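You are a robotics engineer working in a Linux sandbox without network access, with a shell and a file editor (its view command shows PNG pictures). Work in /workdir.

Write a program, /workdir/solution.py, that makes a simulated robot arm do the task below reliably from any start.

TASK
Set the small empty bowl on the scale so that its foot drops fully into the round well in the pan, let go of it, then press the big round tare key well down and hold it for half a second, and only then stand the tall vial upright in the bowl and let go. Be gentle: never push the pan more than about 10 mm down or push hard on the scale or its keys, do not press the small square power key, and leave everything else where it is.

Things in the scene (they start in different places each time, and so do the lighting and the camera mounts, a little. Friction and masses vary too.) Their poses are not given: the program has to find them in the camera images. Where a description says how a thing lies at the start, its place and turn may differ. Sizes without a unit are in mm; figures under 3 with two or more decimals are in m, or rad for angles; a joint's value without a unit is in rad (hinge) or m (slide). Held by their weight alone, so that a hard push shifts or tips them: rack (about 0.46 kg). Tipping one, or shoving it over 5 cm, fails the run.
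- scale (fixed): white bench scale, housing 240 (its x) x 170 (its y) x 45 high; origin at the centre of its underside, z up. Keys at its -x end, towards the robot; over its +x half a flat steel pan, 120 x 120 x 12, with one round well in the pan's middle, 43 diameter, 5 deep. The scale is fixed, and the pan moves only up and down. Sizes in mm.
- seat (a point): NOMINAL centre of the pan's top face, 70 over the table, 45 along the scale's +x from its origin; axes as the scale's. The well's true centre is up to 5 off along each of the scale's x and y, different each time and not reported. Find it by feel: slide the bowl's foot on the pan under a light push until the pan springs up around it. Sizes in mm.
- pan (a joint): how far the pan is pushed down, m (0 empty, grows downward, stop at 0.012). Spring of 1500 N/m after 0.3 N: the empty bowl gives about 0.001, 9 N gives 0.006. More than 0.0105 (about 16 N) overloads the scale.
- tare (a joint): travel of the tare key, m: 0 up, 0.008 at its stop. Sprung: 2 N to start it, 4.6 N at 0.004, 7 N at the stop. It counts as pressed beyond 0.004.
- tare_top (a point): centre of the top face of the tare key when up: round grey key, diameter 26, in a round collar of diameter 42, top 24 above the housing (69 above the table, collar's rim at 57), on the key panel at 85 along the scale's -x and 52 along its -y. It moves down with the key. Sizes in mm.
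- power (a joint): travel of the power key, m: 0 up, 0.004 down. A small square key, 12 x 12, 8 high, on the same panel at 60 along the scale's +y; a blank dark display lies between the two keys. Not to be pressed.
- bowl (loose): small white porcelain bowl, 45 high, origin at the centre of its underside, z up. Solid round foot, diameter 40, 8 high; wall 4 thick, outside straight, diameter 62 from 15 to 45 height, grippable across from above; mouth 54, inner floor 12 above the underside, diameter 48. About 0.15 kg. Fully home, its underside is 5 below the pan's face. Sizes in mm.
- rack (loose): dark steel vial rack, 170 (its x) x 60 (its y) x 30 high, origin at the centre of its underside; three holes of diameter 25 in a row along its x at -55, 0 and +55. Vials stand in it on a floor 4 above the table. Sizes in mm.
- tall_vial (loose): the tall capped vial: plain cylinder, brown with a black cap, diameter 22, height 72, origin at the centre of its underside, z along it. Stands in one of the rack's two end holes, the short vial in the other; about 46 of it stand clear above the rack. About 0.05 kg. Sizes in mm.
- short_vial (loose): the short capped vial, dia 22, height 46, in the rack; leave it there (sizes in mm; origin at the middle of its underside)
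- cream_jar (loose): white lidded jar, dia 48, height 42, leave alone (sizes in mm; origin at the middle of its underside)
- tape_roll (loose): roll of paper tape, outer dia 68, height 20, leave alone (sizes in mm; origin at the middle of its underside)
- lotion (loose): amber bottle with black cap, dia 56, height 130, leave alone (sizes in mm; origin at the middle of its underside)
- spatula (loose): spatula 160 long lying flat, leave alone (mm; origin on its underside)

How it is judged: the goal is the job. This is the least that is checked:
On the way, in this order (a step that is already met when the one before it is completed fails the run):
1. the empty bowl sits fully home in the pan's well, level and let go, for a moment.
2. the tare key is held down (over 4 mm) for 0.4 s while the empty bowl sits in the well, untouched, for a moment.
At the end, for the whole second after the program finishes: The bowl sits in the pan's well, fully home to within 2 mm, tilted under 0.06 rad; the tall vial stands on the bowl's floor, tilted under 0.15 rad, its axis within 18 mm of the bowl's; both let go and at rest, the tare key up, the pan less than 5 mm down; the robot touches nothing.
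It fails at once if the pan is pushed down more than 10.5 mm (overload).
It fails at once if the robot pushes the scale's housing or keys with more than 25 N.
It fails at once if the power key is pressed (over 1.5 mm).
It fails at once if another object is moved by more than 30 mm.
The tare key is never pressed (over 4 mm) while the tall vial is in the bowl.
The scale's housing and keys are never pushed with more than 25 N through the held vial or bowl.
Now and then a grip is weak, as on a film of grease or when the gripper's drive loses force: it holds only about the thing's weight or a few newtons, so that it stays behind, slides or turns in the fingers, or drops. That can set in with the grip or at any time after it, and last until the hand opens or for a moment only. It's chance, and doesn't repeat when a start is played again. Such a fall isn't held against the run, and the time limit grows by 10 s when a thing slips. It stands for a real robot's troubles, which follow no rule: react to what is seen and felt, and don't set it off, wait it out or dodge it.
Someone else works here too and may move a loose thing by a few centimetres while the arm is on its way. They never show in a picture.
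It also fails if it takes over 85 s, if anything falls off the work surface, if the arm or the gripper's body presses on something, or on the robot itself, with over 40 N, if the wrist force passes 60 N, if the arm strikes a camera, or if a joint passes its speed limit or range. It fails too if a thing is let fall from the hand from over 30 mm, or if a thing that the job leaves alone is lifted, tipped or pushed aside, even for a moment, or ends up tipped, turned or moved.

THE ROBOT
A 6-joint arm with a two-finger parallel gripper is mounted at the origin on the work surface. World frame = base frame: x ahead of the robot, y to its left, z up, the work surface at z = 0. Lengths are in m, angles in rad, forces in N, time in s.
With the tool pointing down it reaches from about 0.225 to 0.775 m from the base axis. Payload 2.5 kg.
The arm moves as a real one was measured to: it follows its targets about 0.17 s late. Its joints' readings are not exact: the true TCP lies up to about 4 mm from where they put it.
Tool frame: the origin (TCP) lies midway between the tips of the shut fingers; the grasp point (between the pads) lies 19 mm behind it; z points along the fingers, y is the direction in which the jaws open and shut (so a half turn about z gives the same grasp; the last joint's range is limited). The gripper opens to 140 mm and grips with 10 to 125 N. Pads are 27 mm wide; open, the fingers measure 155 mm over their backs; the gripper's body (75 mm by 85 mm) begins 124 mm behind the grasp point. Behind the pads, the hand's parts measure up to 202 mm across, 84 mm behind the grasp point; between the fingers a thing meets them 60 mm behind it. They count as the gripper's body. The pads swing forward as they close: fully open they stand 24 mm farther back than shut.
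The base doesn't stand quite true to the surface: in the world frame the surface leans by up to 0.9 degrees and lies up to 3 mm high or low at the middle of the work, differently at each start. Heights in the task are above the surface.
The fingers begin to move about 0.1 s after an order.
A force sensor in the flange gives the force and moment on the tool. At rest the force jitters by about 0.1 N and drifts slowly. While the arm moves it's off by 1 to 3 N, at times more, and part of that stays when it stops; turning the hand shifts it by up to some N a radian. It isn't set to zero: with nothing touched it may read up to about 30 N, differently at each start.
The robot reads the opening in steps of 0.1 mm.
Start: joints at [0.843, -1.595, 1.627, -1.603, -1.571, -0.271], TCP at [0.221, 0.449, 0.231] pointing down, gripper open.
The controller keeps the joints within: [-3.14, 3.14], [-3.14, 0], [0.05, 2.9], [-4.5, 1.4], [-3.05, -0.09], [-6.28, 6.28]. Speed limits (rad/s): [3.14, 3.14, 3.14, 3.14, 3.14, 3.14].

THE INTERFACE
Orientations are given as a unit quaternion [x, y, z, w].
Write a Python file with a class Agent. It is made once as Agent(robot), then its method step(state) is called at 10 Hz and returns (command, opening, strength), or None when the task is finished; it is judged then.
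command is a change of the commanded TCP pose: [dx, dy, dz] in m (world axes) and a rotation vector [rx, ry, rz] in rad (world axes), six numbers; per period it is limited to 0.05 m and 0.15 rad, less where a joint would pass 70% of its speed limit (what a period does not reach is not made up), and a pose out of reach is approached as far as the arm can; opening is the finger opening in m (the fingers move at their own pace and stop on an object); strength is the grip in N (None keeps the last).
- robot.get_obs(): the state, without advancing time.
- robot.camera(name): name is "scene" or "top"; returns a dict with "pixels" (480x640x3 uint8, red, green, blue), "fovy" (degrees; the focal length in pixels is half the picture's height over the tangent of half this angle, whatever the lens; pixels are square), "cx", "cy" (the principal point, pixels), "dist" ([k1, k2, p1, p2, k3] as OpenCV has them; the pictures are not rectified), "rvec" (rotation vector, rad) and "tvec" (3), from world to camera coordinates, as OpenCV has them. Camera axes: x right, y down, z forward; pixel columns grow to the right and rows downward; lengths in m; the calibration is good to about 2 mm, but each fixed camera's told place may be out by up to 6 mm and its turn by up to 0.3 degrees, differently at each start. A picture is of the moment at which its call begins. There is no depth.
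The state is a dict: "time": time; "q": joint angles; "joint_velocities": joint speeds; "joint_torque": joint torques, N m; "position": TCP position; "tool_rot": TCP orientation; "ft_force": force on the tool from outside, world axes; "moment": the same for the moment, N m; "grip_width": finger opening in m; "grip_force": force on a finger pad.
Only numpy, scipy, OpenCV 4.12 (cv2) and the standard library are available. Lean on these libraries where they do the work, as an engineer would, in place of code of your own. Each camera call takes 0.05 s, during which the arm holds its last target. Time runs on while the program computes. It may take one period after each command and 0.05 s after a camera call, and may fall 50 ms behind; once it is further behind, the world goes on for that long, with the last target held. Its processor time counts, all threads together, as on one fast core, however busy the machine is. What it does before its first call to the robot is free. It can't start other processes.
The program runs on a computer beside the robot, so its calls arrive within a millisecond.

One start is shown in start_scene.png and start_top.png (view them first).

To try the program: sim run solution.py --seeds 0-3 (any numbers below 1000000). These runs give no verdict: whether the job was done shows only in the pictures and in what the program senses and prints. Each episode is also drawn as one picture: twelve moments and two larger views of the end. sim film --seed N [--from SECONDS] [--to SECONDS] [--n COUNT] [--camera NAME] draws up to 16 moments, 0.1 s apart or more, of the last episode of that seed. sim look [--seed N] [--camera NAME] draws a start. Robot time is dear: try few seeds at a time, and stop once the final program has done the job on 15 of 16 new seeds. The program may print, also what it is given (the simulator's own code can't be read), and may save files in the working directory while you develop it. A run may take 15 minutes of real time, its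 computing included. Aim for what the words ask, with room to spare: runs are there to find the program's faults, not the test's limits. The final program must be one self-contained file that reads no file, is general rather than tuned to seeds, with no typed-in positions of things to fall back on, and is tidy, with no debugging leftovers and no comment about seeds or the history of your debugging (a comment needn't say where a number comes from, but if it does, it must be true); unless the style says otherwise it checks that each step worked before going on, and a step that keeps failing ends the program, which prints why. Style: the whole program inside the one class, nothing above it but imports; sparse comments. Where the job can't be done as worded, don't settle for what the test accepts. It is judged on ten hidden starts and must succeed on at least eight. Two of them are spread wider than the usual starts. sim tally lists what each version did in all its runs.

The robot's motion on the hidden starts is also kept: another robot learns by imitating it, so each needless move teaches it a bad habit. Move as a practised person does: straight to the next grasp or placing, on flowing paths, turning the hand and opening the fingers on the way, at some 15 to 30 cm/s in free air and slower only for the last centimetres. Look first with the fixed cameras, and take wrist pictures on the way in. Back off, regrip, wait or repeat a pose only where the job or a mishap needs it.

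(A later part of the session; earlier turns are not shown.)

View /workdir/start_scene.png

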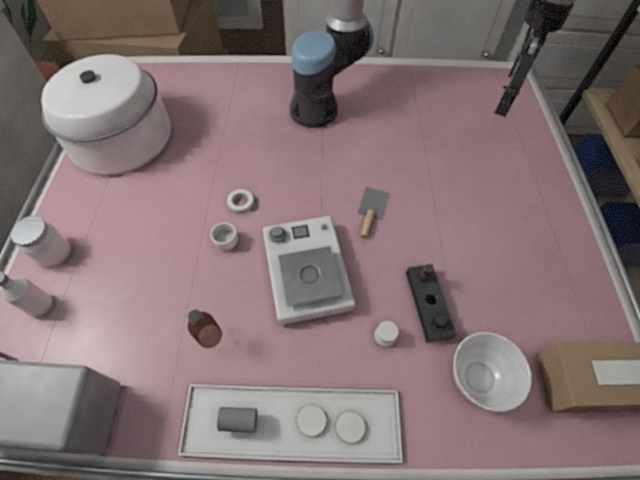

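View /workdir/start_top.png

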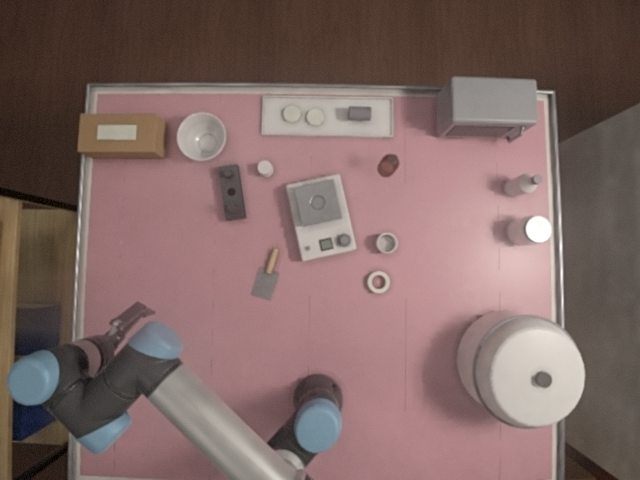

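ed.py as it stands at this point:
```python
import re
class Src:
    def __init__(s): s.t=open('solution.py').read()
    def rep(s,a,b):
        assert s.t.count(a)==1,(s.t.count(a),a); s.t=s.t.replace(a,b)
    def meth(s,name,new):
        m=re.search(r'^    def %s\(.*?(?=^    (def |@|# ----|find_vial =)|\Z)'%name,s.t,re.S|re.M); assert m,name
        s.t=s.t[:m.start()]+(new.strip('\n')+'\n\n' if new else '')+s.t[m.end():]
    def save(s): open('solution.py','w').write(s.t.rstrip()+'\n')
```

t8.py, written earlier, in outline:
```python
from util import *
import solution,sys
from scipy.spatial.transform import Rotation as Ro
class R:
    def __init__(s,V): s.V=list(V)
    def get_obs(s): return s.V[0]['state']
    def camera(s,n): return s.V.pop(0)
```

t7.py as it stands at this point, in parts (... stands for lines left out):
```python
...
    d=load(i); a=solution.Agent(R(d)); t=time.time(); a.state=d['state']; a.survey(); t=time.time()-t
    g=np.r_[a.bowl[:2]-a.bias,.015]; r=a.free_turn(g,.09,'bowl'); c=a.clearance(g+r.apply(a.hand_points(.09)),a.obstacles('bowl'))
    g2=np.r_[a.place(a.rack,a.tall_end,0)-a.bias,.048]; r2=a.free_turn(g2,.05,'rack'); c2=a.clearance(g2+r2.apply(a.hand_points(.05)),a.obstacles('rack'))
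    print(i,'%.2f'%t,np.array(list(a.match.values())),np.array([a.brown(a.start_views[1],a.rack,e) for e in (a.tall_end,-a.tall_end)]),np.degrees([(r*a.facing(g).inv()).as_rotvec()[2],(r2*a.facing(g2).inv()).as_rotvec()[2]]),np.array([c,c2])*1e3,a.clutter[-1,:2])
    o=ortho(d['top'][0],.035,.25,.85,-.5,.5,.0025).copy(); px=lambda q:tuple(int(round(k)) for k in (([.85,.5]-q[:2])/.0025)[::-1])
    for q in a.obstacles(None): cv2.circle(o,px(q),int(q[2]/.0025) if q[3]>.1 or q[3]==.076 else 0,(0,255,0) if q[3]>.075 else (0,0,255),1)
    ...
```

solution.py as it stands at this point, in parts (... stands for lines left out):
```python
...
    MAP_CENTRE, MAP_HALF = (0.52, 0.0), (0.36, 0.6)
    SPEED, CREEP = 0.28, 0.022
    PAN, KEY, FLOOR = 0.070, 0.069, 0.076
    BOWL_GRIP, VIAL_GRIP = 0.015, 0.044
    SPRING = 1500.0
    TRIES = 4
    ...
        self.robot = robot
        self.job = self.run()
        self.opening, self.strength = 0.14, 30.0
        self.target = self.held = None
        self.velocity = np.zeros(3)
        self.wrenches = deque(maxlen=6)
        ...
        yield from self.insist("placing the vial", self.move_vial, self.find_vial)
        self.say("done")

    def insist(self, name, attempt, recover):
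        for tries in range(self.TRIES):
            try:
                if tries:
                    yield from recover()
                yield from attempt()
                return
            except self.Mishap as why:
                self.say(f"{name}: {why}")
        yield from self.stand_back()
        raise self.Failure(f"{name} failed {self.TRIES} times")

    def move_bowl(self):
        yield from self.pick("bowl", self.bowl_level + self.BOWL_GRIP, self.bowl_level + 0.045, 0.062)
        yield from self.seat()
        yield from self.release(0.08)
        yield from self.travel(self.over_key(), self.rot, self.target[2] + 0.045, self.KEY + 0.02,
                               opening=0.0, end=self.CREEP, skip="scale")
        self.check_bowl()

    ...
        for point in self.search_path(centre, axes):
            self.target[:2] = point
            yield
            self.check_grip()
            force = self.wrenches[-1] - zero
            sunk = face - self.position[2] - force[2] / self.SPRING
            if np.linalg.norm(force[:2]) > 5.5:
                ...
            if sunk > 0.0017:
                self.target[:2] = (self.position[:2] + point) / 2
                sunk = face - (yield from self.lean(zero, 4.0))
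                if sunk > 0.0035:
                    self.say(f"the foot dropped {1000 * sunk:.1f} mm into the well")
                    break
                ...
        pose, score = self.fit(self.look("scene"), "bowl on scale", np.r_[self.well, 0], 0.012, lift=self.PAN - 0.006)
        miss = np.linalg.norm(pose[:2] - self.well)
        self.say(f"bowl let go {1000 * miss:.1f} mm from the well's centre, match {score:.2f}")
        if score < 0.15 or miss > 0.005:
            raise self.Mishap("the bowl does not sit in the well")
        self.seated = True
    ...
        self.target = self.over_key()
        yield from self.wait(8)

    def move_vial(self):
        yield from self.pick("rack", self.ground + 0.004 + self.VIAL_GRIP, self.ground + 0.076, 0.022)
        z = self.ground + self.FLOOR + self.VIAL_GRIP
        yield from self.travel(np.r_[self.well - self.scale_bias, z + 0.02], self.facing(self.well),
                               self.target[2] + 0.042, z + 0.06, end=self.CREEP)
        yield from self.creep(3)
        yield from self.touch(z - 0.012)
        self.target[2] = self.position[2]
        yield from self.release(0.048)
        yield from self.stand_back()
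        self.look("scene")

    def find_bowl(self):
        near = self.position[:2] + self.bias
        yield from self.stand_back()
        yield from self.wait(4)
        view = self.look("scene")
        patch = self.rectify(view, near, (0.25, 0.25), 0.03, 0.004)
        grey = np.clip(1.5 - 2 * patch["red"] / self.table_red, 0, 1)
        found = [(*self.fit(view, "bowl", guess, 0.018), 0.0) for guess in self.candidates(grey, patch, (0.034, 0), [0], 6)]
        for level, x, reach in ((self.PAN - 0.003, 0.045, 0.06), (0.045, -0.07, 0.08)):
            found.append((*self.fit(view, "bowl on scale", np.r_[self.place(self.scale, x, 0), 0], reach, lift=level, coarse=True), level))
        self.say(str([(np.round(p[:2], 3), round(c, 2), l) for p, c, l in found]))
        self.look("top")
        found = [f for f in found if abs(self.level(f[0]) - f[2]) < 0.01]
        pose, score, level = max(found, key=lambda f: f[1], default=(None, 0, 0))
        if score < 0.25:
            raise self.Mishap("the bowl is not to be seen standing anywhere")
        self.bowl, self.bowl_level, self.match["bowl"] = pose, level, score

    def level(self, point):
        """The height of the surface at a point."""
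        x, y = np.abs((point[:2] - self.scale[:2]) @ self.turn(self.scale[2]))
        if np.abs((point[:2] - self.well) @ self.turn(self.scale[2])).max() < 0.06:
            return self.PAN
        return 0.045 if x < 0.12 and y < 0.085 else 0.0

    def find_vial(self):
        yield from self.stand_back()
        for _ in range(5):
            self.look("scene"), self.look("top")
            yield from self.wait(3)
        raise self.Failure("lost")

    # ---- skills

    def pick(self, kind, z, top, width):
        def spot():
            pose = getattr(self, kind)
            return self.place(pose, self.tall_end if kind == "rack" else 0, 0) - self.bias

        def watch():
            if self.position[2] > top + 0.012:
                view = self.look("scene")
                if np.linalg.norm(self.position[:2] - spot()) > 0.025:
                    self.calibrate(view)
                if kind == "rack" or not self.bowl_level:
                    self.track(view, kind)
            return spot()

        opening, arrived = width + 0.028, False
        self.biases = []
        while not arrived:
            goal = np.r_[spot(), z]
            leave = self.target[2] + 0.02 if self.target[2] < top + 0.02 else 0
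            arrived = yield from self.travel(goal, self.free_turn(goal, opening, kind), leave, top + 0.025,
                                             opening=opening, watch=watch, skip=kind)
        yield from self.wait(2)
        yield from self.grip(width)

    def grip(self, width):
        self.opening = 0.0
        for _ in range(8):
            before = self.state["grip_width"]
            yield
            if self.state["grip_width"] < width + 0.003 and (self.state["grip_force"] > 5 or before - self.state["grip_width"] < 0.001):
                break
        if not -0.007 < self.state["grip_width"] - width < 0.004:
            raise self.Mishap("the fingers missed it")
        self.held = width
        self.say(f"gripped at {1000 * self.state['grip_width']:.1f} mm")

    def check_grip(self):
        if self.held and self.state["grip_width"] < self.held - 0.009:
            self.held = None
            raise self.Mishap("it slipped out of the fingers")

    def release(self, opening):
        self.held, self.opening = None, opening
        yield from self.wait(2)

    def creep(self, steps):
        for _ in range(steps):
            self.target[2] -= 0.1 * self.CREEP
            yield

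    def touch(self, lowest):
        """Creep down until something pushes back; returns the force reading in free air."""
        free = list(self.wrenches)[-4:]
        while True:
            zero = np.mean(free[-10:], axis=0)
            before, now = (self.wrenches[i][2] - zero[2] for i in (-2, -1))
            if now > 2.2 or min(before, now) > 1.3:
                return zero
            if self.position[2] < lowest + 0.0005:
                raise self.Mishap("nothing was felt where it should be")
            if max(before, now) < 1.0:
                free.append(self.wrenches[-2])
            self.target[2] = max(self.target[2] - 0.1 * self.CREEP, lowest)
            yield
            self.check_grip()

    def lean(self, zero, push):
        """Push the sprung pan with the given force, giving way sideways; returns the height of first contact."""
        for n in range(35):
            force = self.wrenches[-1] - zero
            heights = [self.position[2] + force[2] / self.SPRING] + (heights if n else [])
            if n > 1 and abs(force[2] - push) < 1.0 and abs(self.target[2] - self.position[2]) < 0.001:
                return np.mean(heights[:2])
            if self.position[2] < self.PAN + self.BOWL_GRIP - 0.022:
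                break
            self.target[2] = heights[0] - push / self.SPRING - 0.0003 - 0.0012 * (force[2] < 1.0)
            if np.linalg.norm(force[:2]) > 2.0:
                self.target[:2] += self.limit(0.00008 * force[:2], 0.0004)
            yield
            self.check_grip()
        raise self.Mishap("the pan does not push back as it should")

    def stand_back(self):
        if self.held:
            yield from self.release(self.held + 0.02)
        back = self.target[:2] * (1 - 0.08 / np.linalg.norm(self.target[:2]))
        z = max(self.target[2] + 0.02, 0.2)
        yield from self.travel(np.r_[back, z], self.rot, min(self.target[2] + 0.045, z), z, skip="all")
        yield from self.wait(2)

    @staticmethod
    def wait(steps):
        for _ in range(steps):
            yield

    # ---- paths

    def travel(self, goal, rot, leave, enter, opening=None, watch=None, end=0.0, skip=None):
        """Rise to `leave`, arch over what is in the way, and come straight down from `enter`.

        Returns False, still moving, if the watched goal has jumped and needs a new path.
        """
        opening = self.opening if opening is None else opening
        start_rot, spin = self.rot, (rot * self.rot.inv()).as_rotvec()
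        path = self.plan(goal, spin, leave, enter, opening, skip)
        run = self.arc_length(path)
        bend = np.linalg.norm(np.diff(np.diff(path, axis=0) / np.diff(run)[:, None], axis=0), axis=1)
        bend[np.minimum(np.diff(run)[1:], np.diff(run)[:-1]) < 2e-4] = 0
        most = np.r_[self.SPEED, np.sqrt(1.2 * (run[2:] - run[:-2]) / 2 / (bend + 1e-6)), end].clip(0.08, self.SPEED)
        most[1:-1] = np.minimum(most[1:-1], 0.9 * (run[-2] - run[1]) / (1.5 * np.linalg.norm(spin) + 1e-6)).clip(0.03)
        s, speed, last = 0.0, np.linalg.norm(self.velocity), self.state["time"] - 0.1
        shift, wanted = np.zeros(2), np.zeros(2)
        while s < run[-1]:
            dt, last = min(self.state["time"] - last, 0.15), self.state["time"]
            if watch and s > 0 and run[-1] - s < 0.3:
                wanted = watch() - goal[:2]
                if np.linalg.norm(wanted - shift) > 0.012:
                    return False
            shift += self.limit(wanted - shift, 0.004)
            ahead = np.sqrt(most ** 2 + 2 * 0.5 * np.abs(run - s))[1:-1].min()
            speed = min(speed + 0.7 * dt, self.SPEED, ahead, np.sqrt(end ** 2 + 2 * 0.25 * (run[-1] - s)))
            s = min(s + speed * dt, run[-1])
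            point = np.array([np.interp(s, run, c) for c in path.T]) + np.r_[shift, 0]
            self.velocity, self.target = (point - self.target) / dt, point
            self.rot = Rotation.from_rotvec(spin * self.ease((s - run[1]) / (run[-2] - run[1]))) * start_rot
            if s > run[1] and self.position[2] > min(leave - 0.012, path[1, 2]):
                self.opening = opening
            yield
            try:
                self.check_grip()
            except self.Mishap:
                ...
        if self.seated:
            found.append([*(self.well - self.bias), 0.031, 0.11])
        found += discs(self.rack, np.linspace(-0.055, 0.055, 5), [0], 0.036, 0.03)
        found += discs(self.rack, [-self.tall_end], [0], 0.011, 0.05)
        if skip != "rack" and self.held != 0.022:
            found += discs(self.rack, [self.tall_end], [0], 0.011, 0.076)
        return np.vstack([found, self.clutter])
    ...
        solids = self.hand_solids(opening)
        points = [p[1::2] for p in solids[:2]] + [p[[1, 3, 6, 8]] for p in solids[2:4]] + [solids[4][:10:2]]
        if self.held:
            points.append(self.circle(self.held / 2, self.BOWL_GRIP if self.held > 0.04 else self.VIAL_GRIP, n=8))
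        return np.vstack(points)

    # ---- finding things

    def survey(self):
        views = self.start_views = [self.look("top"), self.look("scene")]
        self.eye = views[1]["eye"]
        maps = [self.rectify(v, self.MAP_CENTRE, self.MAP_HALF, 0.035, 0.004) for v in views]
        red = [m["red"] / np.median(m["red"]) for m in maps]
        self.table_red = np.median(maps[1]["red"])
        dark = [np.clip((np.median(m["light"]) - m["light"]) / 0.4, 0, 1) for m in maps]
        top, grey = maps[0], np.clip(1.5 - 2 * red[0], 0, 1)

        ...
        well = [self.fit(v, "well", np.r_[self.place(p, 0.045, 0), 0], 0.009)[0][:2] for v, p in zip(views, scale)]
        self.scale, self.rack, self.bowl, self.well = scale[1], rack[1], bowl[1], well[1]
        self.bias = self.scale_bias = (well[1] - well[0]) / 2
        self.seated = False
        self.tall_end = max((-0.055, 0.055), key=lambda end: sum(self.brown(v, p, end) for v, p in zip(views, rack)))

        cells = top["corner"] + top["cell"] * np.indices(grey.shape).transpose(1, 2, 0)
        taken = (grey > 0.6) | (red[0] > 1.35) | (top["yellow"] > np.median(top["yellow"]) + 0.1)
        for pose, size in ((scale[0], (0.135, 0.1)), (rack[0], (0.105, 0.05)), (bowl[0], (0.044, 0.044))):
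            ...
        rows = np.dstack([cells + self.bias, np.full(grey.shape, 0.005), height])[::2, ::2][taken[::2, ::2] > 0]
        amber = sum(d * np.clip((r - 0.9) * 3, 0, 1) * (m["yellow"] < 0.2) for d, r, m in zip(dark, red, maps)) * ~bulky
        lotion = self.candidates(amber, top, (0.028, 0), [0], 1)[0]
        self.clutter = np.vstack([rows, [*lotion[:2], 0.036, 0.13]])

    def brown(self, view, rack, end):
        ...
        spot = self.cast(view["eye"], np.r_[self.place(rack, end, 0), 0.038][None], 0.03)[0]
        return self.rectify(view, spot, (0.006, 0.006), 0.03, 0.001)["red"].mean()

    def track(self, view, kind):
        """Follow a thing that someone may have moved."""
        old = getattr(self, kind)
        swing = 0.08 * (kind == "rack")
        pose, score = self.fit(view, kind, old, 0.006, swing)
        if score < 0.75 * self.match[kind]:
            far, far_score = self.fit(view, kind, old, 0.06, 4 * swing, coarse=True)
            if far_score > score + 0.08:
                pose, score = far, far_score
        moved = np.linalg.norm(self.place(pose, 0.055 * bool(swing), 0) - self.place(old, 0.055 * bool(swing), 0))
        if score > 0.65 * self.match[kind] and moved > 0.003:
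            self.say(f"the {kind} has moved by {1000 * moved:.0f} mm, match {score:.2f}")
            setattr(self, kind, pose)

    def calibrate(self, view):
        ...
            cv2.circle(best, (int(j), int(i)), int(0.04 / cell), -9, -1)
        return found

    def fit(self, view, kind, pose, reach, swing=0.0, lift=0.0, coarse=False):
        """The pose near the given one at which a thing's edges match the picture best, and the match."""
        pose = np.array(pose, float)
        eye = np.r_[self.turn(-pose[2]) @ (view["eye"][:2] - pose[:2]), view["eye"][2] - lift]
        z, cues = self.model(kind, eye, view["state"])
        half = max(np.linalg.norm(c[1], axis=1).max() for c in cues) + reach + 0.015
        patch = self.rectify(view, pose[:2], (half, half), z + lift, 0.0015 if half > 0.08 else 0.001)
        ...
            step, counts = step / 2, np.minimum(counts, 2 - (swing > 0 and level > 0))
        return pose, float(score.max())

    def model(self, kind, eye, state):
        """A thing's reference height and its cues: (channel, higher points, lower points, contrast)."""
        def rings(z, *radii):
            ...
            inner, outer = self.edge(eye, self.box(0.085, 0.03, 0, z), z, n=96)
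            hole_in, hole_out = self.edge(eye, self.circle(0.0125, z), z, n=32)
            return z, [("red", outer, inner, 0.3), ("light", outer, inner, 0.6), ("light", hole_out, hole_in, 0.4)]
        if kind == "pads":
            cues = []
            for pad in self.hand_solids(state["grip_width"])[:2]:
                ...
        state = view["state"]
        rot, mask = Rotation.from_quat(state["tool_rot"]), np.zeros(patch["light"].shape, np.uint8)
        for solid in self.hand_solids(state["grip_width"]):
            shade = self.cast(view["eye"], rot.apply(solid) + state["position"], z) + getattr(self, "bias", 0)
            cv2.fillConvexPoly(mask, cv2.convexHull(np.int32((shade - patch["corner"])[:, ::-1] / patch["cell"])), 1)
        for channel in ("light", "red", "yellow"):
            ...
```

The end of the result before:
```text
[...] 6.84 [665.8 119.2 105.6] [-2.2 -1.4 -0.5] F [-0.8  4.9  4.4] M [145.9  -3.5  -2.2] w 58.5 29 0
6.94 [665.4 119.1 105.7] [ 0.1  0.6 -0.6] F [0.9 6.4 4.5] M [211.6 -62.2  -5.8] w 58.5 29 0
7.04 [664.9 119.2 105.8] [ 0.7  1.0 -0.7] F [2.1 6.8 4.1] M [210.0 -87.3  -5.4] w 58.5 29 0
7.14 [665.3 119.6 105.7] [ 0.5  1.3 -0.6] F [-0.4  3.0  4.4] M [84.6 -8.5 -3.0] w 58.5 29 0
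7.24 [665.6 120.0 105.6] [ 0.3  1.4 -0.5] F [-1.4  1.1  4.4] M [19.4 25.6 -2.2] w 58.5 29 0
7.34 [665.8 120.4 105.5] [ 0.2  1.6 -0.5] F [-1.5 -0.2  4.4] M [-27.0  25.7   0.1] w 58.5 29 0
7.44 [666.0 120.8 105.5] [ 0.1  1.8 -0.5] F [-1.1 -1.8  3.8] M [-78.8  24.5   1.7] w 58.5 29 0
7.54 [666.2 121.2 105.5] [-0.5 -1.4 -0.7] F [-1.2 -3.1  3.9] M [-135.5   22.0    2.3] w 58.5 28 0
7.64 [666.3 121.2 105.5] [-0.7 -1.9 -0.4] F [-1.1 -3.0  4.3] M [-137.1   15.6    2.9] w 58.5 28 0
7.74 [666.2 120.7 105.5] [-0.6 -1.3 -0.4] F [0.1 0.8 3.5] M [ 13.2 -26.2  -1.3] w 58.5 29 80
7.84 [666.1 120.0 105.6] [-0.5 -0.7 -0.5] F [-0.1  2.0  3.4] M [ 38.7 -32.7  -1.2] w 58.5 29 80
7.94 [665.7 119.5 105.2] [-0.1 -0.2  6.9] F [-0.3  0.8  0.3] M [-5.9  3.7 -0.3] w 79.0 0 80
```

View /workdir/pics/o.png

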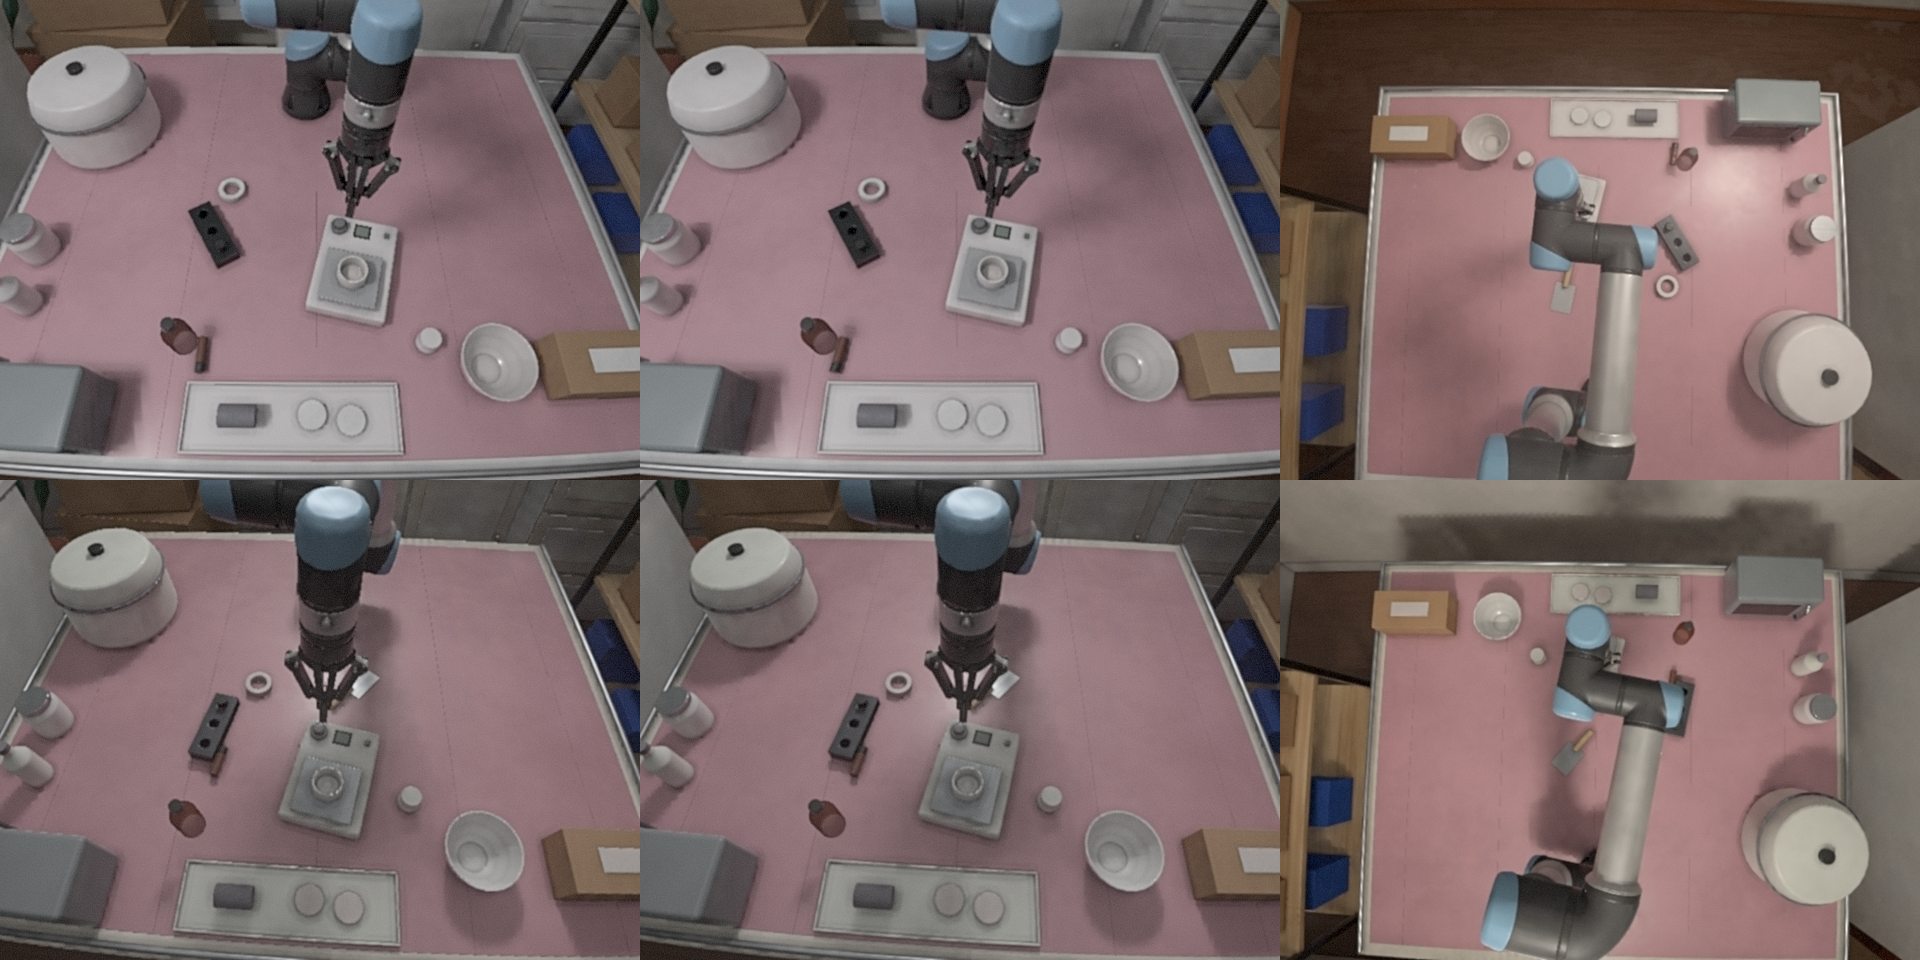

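```bash
cd /workdir; python3 - <<'E'
from ed import Src
s=Src()
s.rep("self.target = self.held = None","self.target = self.held = self.vial = None\n        self.seated = self.placed = False\n        self.bias = np.zeros(2)")
s.rep("        self.seated = False\n        self.tall_end","        self.tall_end")
s.rep('getattr(self, "bias", 0)','self.bias')
s.rep("TRIES = 4","TRIES = 5")
s.rep("if sunk > 0.0035:","if sunk > 0.008:\n                    raise self.Mishap(\"the bowl gives way in the fingers\")\n                if sunk > 0.0035:")
s.rep("score < 0.15 or miss > 0.005","score < 0.12 or miss > 0.004")
s.meth('insist','''
    def insist(self, name, attempt, recover):
        for tries in range(self.TRIES):
            try:
                if tries:
                    yield from recover()
                yield from attempt()
                return
            except self.Mishap as why:
                self.say(f"{name}: {why}")
                self.velocity = np.zeros(3)
                self.target = np.r_[(self.target + self.position)[:2] / 2, max(self.target[2], self.position[2])]
        yield from self.stand_back()
        raise self.Failure(f"{name} failed {self.TRIES} times")
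''')
s.rep('''            try:
                self.check_grip()
            except self.Mishap:
                self.velocity = np.zeros(3)
                raise
''','''            self.check_grip()
''')
s.meth('move_vial','''
    def move_vial(self):
        if self.placed:
            return
        if self.vial is None:
            yield from self.pick("rack", self.ground + 0.004 + self.VIAL_GRIP, self.ground + 0.076, self.VIAL)
            rot = self.facing(self.well)
        else:
            rot = yield from self.pick_fallen_vial()
        goal = np.r_[self.well - self.scale_bias, self.ground + self.FLOOR] - rot.apply(self.load.mean(0))
        yield from self.travel(goal + [0, 0, 0.022], rot, self.target[2] + 0.042, goal[2] + 0.055, end=self.CREEP)
        yield from self.creep(3)
        while True:
            zero = yield from self.touch(goal[2] - 0.012)
            self.target[2] = self.position[2] - 0.0005
            yield
            if (self.wrenches[-1] - zero)[2] > 1.0:
                break
        yield from self.release(0.048)
        yield from self.stand_back()
        if not self.vial_stands(self.look("scene")):
            raise self.Mishap("the vial does not stand in the bowl")

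    def vial_stands(self, view):
        pose, score = self.fit(view, "vial", np.r_[self.well, 0], 0.012, lift=self.FLOOR)
        miss = np.linalg.norm(pose[:2] - self.well)
        self.say(f"upright vial {1000 * miss:.0f} mm from the bowl's centre, match {score:.2f}")
        self.placed = score > 0.45 and miss < 0.016
        return self.placed

    # ---- after a mishap

    def look_again(self, find):
        """Take the hand out of the picture and return what `find` sees, once that lies still."""
        yield from self.stand_back()
        for swing in (0, -0.6 * np.sign(self.target[1]), 0):
            if swing:
                aside = np.r_[self.turn(swing) @ self.target[:2], self.target[2]]
                yield from self.travel(aside, self.facing(aside), 0, 0)
            last = None
            for _ in range(12):
                yield from self.wait(2)
                found = find(self.look("scene"))
                if found is None:
                    break
                if last is not None and np.linalg.norm(found[0][:2] - last[0][:2]) < 0.002:
                    return found
                last = found
        raise self.Failure("it has fallen where it cannot be seen or picked up")

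    def find_bowl(self):
        self.bowl, self.match["bowl"], self.bowl_level = yield from self.look_again(self.standing_bowl)

    def standing_bowl(self, view):
        patch = self.rectify(view, self.MAP_CENTRE, self.MAP_HALF, 0.03, 0.004)
        grey = np.clip(1.5 - 2 * patch["red"] / np.nanmedian(patch["red"]), 0, 1)
        guesses = [("bowl", guess, 0.018, 0.0) for guess in self.candidates(grey, patch, (0.034, 0), [0], 8)]
        guesses += [("bowl on scale", np.r_[self.place(self.scale, x, 0), 0], reach, level)
                    for x, reach, level in ((0.045, 0.06, self.PAN - 0.003), (-0.07, 0.08, 0.045))]
        found = []
        for kind, guess, reach, level in guesses:
            pose, score = self.fit(view, kind, guess, reach, lift=level, coarse=True)
            if score > 0.2 and abs(self.level(pose) - level) < 0.01:
                # Whatever looked like this at the start, other than the bowl, is something else.
                before = self.fit(self.start_view, kind, pose, 0.002, lift=level)[1]
                if score > before + 0.15 or np.linalg.norm(pose[:2] - self.bowl_start[:2]) < 0.02:
                    found.append((pose, score, level))
        return max(found, key=lambda f: f[1], default=None)

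    def find_vial(self):
        pose, _, level, tilt = yield from self.look_again(self.vial_anywhere)
        self.vial = None if level is None else (pose, level, tilt)

    def vial_anywhere(self, view):
        """The vial's foot and heading, the match, the height it rests at (None in its hole) and its tilt."""
        if self.vial_stands(view) or self.brown(view, self.rack, self.tall_end) > 0.7 * self.vial_brown:
            return self.rack, 1.0, None, 0.0
        now, start = (self.rectify(v, self.MAP_CENTRE, self.MAP_HALF, 0.011, 0.004) for v in (view, self.start_view))
        self.hide_hand(view, now, 0.011)
        darker = np.clip((start["light"] - now["light"]) / 0.25, 0, 1)
        browner = np.clip((now["yellow"] - start["yellow"] + (now["red"] - start["red"]) / 2) / 0.08, 0, 1)
        guesses = []
        for seen in self.candidates(np.nan_to_num(darker * browner), now, (0.028, 0.011), np.arange(0, np.pi, 0.26), 2):
            for level in (0.0, 0.03, 0.045, self.PAN):
                middle = self.cast(view["eye"], np.r_[seen[:2], 0.011][None], level + 0.011)[0]
                if self.level(middle) == level and np.linalg.norm(middle - self.well) > 0.035:
                    for yaw in (seen[2], seen[2] + np.pi):
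                        guesses.append((np.r_[self.place(np.r_[middle, yaw], -0.03, 0), yaw], 0.012, level, np.pi / 2))
                    guesses.append((np.r_[self.cast(view["eye"], np.r_[seen[:2], 0.011][None], level + 0.03)[0], 0], 0.012, level, 0.0))
        guesses += [(np.r_[self.place(np.r_[self.well, yaw], -0.014, 0), yaw], 0.003, self.FLOOR, 0.72) for yaw in np.arange(12) * np.pi / 6]
        found = [(*self.fit(view, "vial", guess, reach, 0.24 * (tilt > 0), level, True, tilt), level, tilt) for guess, reach, level, tilt in guesses]
        best = max(found, key=lambda f: f[1] - 0.1 * (f[3] == 0))
        self.say(f"vial seen tilted {best[3]:.1f} rad, {1000 * best[2]:.0f} mm up, match {best[1]:.2f}")
        return best if best[1] > 0.4 else None

    def level(self, point):
        """The height of the surface at a point."""
        for centre, yaw, size, height in ((self.well, self.scale[2], (0.06, 0.06), self.PAN),
                                          (self.scale[:2], self.scale[2], (0.12, 0.085), 0.045),
                                          (self.rack[:2], self.rack[2], (0.085, 0.03), 0.03)):
            if (np.abs((point[:2] - centre) @ self.turn(yaw)) < size).all():
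                return height
        return 0.0

    def pick_fallen_vial(self):
        """Grip the vial near its cap, the hand leaning its way; returns a turn of the hand that stands it up."""
        pose, level, tilt = self.vial
        heading = Rotation.from_euler("z", pose[2])
        lying = heading * Rotation.from_euler("y", tilt)
        axis, flat = lying.apply([0, 0, 1]), tilt > 1.5
        foot = np.r_[pose[:2] - self.bias, self.ground + level + 0.011 * np.sin(tilt)]
        leans = (0.6, 0.45) if flat else (min(tilt, 0.5), 0.0)
        grasps = [(foot + along * axis, heading * Rotation.from_euler("xy", [np.pi, lean]))
                  for lean in leans for along in ((0.05, 0.057) if tilt else (self.VIAL_GRIP,))]
        room, point, rot = self.roomiest(grasps if tilt else [(grasps[0][0], self.facing(foot))], 0.04, level)
        if room < 0.003 and flat:
            yield from self.draw_clear(foot + 0.036 * axis, heading, level)
            raise self.Mishap("it lay too close to something and has been moved clear")
        if room < -0.005:
            raise self.Failure("there is no room to pick up the vial")
        yield from self.reach_down(point, rot, 0.04, flat)
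        yield from self.grip(self.VIAL)
        self.load = rot.inv().apply(lying.apply(self.circle(0.011, 0, 8)) + np.r_[foot[:2] - self.position[:2], foot[2] - point[2]])
        upright, outward = lying.inv() * rot, np.arctan2(self.well[1], self.well[0])
        if not tilt:
            return self.facing(self.well)
        stand = np.r_[self.well - self.scale_bias, self.FLOOR + 0.05]
        turns = [Rotation.from_euler("z", outward + a) * upright for a in (-0.9, -0.45, 0.45, 0.9)]
        return min(turns, key=lambda r: (r * rot.inv()).magnitude()
                   + 10 * (self.clearance(stand + r.apply(self.hand_solids(0.04)[4]), self.clutter) < 0.03))

    def draw_clear(self, middle, heading, level):
        """Take a lying vial by its ends and lay it down where the fingers fit beside it."""
        side, rot = heading.apply([0, 1, 0]), heading * Rotation.from_euler("xz", [np.pi, np.pi / 2])
        room, point, rot = self.roomiest([(middle + shift * side, rot) for shift in (0, -0.004, 0.004, -0.008, 0.008)], 0.09, level)
        if room < -0.002:
            raise self.Failure("there is no room to pick up the vial")
        yield from self.reach_down(point, rot, 0.09, True)
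        yield from self.grip(0.072)
        self.load = self.circle(0.011, 0.0, 8)
        obstacles = self.obstacles()
        obstacles = obstacles[obstacles[:, 3] > level + 0.005]
        shifts = np.vstack([self.circle(r, 0, 12) for r in (0.03, 0.05, 0.07)])
        shifts = [d for d in shifts if self.level((middle + d)[:2] + self.bias) == level and np.linalg.norm((middle + d)[:2]) < 0.76]
        vial = middle + np.outer(np.linspace(-0.04, 0.06, 6), heading.apply([1, 0, 0]))
        shift = max(shifts, key=lambda d: min(self.clearance(vial + d, obstacles), 0.045) - 0.1 * np.linalg.norm(d), default=0)
        down = self.target + shift
        yield from self.travel(down + [0, 0, 0.002], rot, down[2] + 0.008, down[2] + 0.008)
        yield from self.wait(3)
        yield from self.release(0.09)

    def roomiest(self, grasps, opening, level):
        """Of the grasps within reach, the first with the most room for the hand: room, TCP and turn."""
        obstacles = self.obstacles(level=level)
        options = [(-1.0, None, None)]
        for point, rot in grasps:
            if (rot * self.rot.inv()).magnitude() > (rot * Rotation.from_euler("z", np.pi) * self.rot.inv()).magnitude():
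                rot = rot * Rotation.from_euler("z", np.pi)
            if 0.24 < np.linalg.norm((point + rot.apply([0, 0, -0.3]))[:2]) < 0.79:
                options.append((self.clearance(point + rot.apply(self.hand_points(opening)), obstacles), point, rot))
        return max(options, key=lambda o: min(o[0], 0.01))

    def reach_down(self, point, rot, opening, to_surface):
        """Come down on a grasp; for a lying thing, feel for the surface and stay just above it."""
        yield from self.travel(point + [0, 0, 0.008 * to_surface], rot, 0, point[2] + 0.06, opening=opening)
        yield from self.wait(5)
        if np.linalg.norm(self.position - self.target) > 0.005:
            self.sent = self.position.copy()
            self.sent_rot = Rotation.from_quat(self.state["tool_rot"])
            yield from self.wait(6)
        if to_surface:
            yield from self.touch(point[2] - 0.028, 0.008)
            self.target[2] = self.position[2] + 0.0035
            yield from self.wait(3)
''')
# drop the old recovery methods (they come after the new ones)
i=s.t.rindex("    def find_bowl(self):"); j=s.t.index("    # ---- skills")
s.t=s.t[:i]+s.t[j:]
s.rep("    BOWL_GRIP, VIAL","    BOWL, VIAL = 0.062, 0.022\n    BOWL_GRIP, VIAL")
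s.rep("self.bowl_level + 0.045, 0.062)","self.bowl_level + 0.045, self.BOWL)")
s.rep("self.held != 0.022","self.held != self.VIAL and self.vial is None")
s.rep("def touch(self, lowest):","def touch(self, lowest, speed=CREEP):")
s.rep("self.target[2] = max(self.target[2] - 0.1 * self.CREEP, lowest)","self.target[2] = max(self.target[2] - 0.1 * speed, lowest)")
s.rep('''        yield from self.grip(width)

''','''        yield from self.grip(width)
        self.load = self.circle(width / 2, self.VIAL_GRIP if kind == "rack" else self.BOWL_GRIP, 8)

''')
s.rep('''points.append(self.circle(self.held / 2, self.BOWL_GRIP if self.held > 0.04 else self.VIAL_GRIP, n=8))''','points.append(self.load)')
s.meth('grip','''
    def grip(self, width):
        # Ordered only a little narrower than the thing, the fingers do not snap shut if it slips out.
        self.opening = width - 0.011
        for _ in range(6):
            yield
            if self.state["grip_width"] < width + 0.003 and self.state["grip_force"] > 5:
                break
        if not -0.007 < self.state["grip_width"] - width < 0.004:
            raise self.Mishap("the fingers missed it")
        self.held = width
        self.say(f"gripped at {1000 * self.state['grip_width']:.1f} mm")
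''')
s.rep("self.held - 0.009","self.held - 0.008")
s.meth('stand_back','''
    def stand_back(self):
        if self.held or self.state["grip_force"] > 2:
            yield from self.release(self.state["grip_width"] + 0.02)
        radius = np.linalg.norm(self.target[:2])
        if self.target[2] < 0.195:
            back = self.target[:2] * max(radius - 0.07, 0.32) / radius
            yield from self.travel(np.r_[back, 0.2], self.rot, min(self.target[2] + 0.045, 0.2), 0.2)
        yield from self.wait(1)
''')
s.meth('obstacles','''
    def obstacles(self, skip=None, level=0.0):
        """What rises above a level, as upright cylinders: rows of x, y, radius, height."""
        def discs(pose, xs, ys, radius, height):
            return [[*(self.place(pose, x, y) - self.bias), radius, height] for x in xs for y in ys]

        pan = np.r_[self.well, self.scale[2]]
        found = discs(self.scale, np.linspace(-0.11, 0.11, 23), np.linspace(-0.075, 0.075, 15), 0.011, 0.045)
        found += discs(pan, np.linspace(-0.05, 0.05, 9), np.linspace(-0.05, 0.05, 9), 0.011, self.PAN)
        found += discs(self.rack, np.linspace(-0.075, 0.075, 16), [-0.02, 0, 0.02], 0.011, 0.03)
        found += discs(self.rack, [-self.tall_end], [0], 0.011, 0.05)
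        if skip != "key":
            found += discs(self.scale, [-0.085], [-0.052], 0.021, self.KEY)
        if self.seated and level != self.FLOOR:
            found += discs(pan, [0], [0], 0.031, 0.11)
        if skip != "rack" and self.held != self.VIAL and self.vial is None:
            found += discs(self.rack, [self.tall_end], [0], 0.011, 0.076)
        found = np.vstack([found, self.clutter])
        return found[found[:, 3] > level]
''')
s.rep('skip="scale"','skip="key"')
s.rep('''        obstacles = self.obstacles()
        obstacles = obstacles[obstacles[:, 3] > level + 0.005]
''','''        obstacles = self.obstacles(level=level)
''')
s.rep("views = self.start_views = [","views = [")
s.rep('''        self.eye = views[1]["eye"]''','''        self.start_view, self.eye = views[1], views[1]["eye"]''')
s.rep('''        self.table_red = np.median(maps[1]["red"])\n''','')
s.rep('''for v, p in zip(views, rack)))
''','''for v, p in zip(views, rack)))
        self.bowl_start, self.vial_brown = self.bowl, self.brown(views[1], self.rack, self.tall_end)
''')
s.rep('''        self.clutter = np.vstack([rows, [*lotion[:2], 0.036, 0.13]])''','''        lotion = self.fit(views[1], "lotion", lotion, 0.024)[0][:2] - self.bias
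        self.clutter = np.vstack([rows[np.linalg.norm(rows[:, :2] - lotion, axis=1) > 0.06], [*lotion, 0.03, 0.13]])''')
s.rep('''        if kind == "pads":''','''        if kind == "lotion":
            inner, outer = self.edge(eye, np.vstack([self.circle(0.028, 0), self.circle(0.028, 0.1)]), 0.05, 0.004)
            return 0.05, [("light", outer, inner, 0.5)]
        if kind == "vial":
            def along(radius, length):
                return Rotation.from_euler("y", tilt).apply(self.circle(radius, length, 16)) + [0, 0, 0.011 * np.sin(tilt)]

            z = along(0, 0.036)[0, 2]
            inner, outer = self.edge(eye, np.vstack([along(0.011, 0), along(0.011, 0.072)]), z)
            glass, cap = (self.cast(eye, along(0.005, length), z) for length in (0.025, 0.068))
            return z, [("light", outer, inner, 0.4), ("light", outer, inner, 0.4), ("red", glass, cap, 0.2)]
        if kind == "pads":''')
s.rep("def model(self, kind, eye, state):","def model(self, kind, eye, state, tilt):")
s.rep('self.model(kind, eye, view["state"])','self.model(kind, eye, view["state"], tilt)')
s.rep("lift=0.0, coarse=False):","lift=0.0, coarse=False, tilt=0.0):")
s.meth('track','''
    def track(self, view, kind):
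        """Follow a thing that someone may have moved."""
        old = getattr(self, kind)
        swing, end, sure = (0.08, self.tall_end, 0.85) if kind == "rack" else (0.0, 0.0, 0.7)
        pose, score = self.fit(view, kind, old, 0.006, swing)
        if score < 0.75 * self.match[kind]:
            pose, score = self.fit(view, kind, old, 0.06, 4 * swing, coarse=True)
        moved = np.linalg.norm(self.place(pose, end, 0) - self.place(old, end, 0))
        if score > sure * self.match[kind] and moved > 0.004:
            self.say(f"the {kind} has moved by {1000 * moved:.0f} mm")
            setattr(self, kind, pose)
''')
s.save()
E
sed -i 's/a.start_views\[1\]/a.start_view/' t7.py; OMP_NUM_THREADS=1 python3 t7.py >/dev/null
cat > t11.py <<'E'
from t8 import *
import time
cv2.setNumThreads(1)
for d,s in [('keep',i) for i in range(2,13)]+[('data',i) for i in range(13,19)]:
    L,V=pickle.load(open(f'{d}/run{s}.pkl','rb'))
    a=solution.Agent(R(V)); a.state=L[0]; a.survey()
    v=[v for v in V if v['name']=='scene'][-1]
    print('==',s,'brown %.2f %.2f'%(a.vial_brown,a.brown(v,a.rack,a.tall_end)))
    t=time.time(); r=a.vial_anywhere(v); print(r and (r[0]*1e3,r[1:]),'%.2f'%(time.time()-t))
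    if d=='keep':
        a.vial_stands=lambda v:False; a.vial_anywhere(v)
    else:
        for i,v in enumerate(V):
            if v['name']=='top' and 2<i<len(V)-10: t=time.time(); print('   bowl',a.standing_bowl(V[i-1]),'%.2f'%(time.time()-t))
E
OMP_NUM_THREADS=1 python3 t11.py
```

View /workdir/pics/o.png

```text
== 2 brown 0.33 -0.01
  0.0 s  upright vial 4 mm from the bowl's centre, match 0.52
(array([517.3, 377.6,  70.0]), (1.0, None, 0.0)) 0.00
  0.0 s  vial seen tilted 0.7 rad, 76 mm up, match 0.51
== 3 brown 0.28 0.00
  0.0 s  upright vial 6 mm from the bowl's centre, match 0.51
(array([455.4, 199.1, 410.0]), (1.0, None, 0.0)) 0.00
  0.0 s  vial seen tilted 0.7 rad, 76 mm up, match 0.51
== 4 brown 0.26 0.12
  0.0 s  upright vial 2 mm from the bowl's centre, match 0.42
  0.0 s  vial seen tilted 0.7 rad, 76 mm up, match 0.34
None 0.08
  0.0 s  vial seen tilted 0.7 rad, 76 mm up, match 0.34
== 5 brown 0.30 -0.01
  0.0 s  upright vial 2 mm from the bowl's centre, match 0.61
(array([538.9, 372.1, 337.5]), (1.0, None, 0.0)) 0.00
  0.0 s  vial seen tilted 0.7 rad, 76 mm up, match 0.40
== 6 brown 0.27 0.19
  0.0 s  upright vial 3 mm from the bowl's centre, match 0.37
  0.0 s  vial seen tilted 0.7 rad, 76 mm up, match 0.33
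None 0.08
  0.0 s  vial seen tilted 0.7 rad, 76 mm up, match 0.33
== 7 brown 0.30 0.13
  0.0 s  upright vial 3 mm from the bowl's centre, match 0.54
(array([ 536.0, -383.4, -105.0]), (1.0, None, 0.0)) 0.00
  0.0 s  vial seen tilted 0.7 rad, 76 mm up, match 0.46
== 8 brown 0.24 0.17
  0.0 s  upright vial 3 mm from the bowl's centre, match 0.51
(array([ 527.1,  197.6, -135.0]), (1.0, None, 0.0)) 0.00
  0.0 s  vial seen tilted 0.7 rad, 76 mm up, match 0.38
== 9 brown 0.36 -0.02
  0.0 s  upright vial 2 mm from the bowl's centre, match 0.60
(array([412.9, 353.1, -30.0]), (1.0, None, 0.0)) 0.00
  0.0 s  vial seen tilted 0.7 rad, 76 mm up, match 0.40
== 10 brown 0.24 0.16
  0.0 s  upright vial 4 mm from the bowl's centre, match 0.40
  0.0 s  vial seen tilted 0.7 rad, 76 mm up, match 0.35
None 0.08
  0.0 s  vial seen tilted 0.7 rad, 76 mm up, match 0.35
== 11 brown 0.38 0.04
  0.0 s  upright vial 5 mm from the bowl's centre, match 0.37
  0.0 s  vial seen tilted 0.7 rad, 76 mm up, match 0.50
(array([ 578.7,  -88.5, 6034.6]), (0.5047447681427002, 0.076, 0.72)) 0.10
  0.0 s  vial seen tilted 0.7 rad, 76 mm up, match 0.50
== 12 brown 0.22 0.19
  0.0 s  upright vial 2 mm from the bowl's centre, match 0.54
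(array([ 483.6, -241.4,  287.5]), (1.0, None, 0.0)) 0.00
== 13 brown 0.32 -0.02
  0.0 s  upright vial 13 mm from the bowl's centre, match 0.27
  0.0 s  vial seen tilted 1.6 rad, 0 mm up, match 0.61
(array([ 612.2, -185.2,   55.0]), (0.6134501695632935, 0.0, 1.5707963267948966)) 0.09
   bowl (array([0.5, 0.2, 0.0]), 0.4919167757034302, 0.0) 0.04
   bowl (array([0.5, 0.2, 0.0]), 0.543310284614563, 0.0) 0.04
== 14 brown 0.25 0.20
  0.0 s  upright vial 18 mm from the bowl's centre, match 0.12
(array([ 587.2, -210.4,  -70.0]), (1.0, None, 0.0)) 0.00
== 15 brown 0.28 -0.05
  0.0 s  upright vial 16 mm from the bowl's centre, match 0.25
  0.0 s  vial seen tilted 1.6 rad, 0 mm up, match 0.61
(array([ 728.8, -200.8, -205.0]), (0.610309918721517, 0.0, 1.5707963267948966)) 0.09
   bowl (array([0.4, 0.1, 0.0]), 0.20829359436035158, 0.0) 0.04
   bowl None 0.04
   bowl (array([0.3, 0.1, 0.0]), 0.47007115681966144, 0.0) 0.04
== 16 brown 0.32 0.02
  0.0 s  upright vial 4 mm from the bowl's centre, match 0.55
(array([ 457.2, -325.4,  330.0]), (1.0, None, 0.0)) 0.00
   bowl (array([0.6, 0.1, 0.0]), 0.5789991617202759, 0.0) 0.04
== 17 brown 0.33 -0.04
  0.0 s  upright vial 2 mm from the bowl's centre, match 0.19
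  0.0 s  vial seen tilted 1.6 rad, 0 mm up, match 0.67
(array([ 500.2, -331.0, -270.0]), (0.6747291882832845, 0.0, 1.5707963267948966)) 0.08
   bowl (array([0.6, 0.0, 0.0]), 0.6015863418579102, 0.0) 0.04
== 18 brown 0.28 0.12
  0.0 s  upright vial 15 mm from the bowl's centre, match 0.13
  0.0 s  vial seen tilted 1.6 rad, 0 mm up, match 0.56
(array([ 638.0, -208.0, 3035.0]), (0.5551065603892008, 0.0, 1.5707963267948966)) 0.08
   bowl (array([0.5, 0.2, 0.0]), 0.39469416936238605, 0.0) 0.04
```

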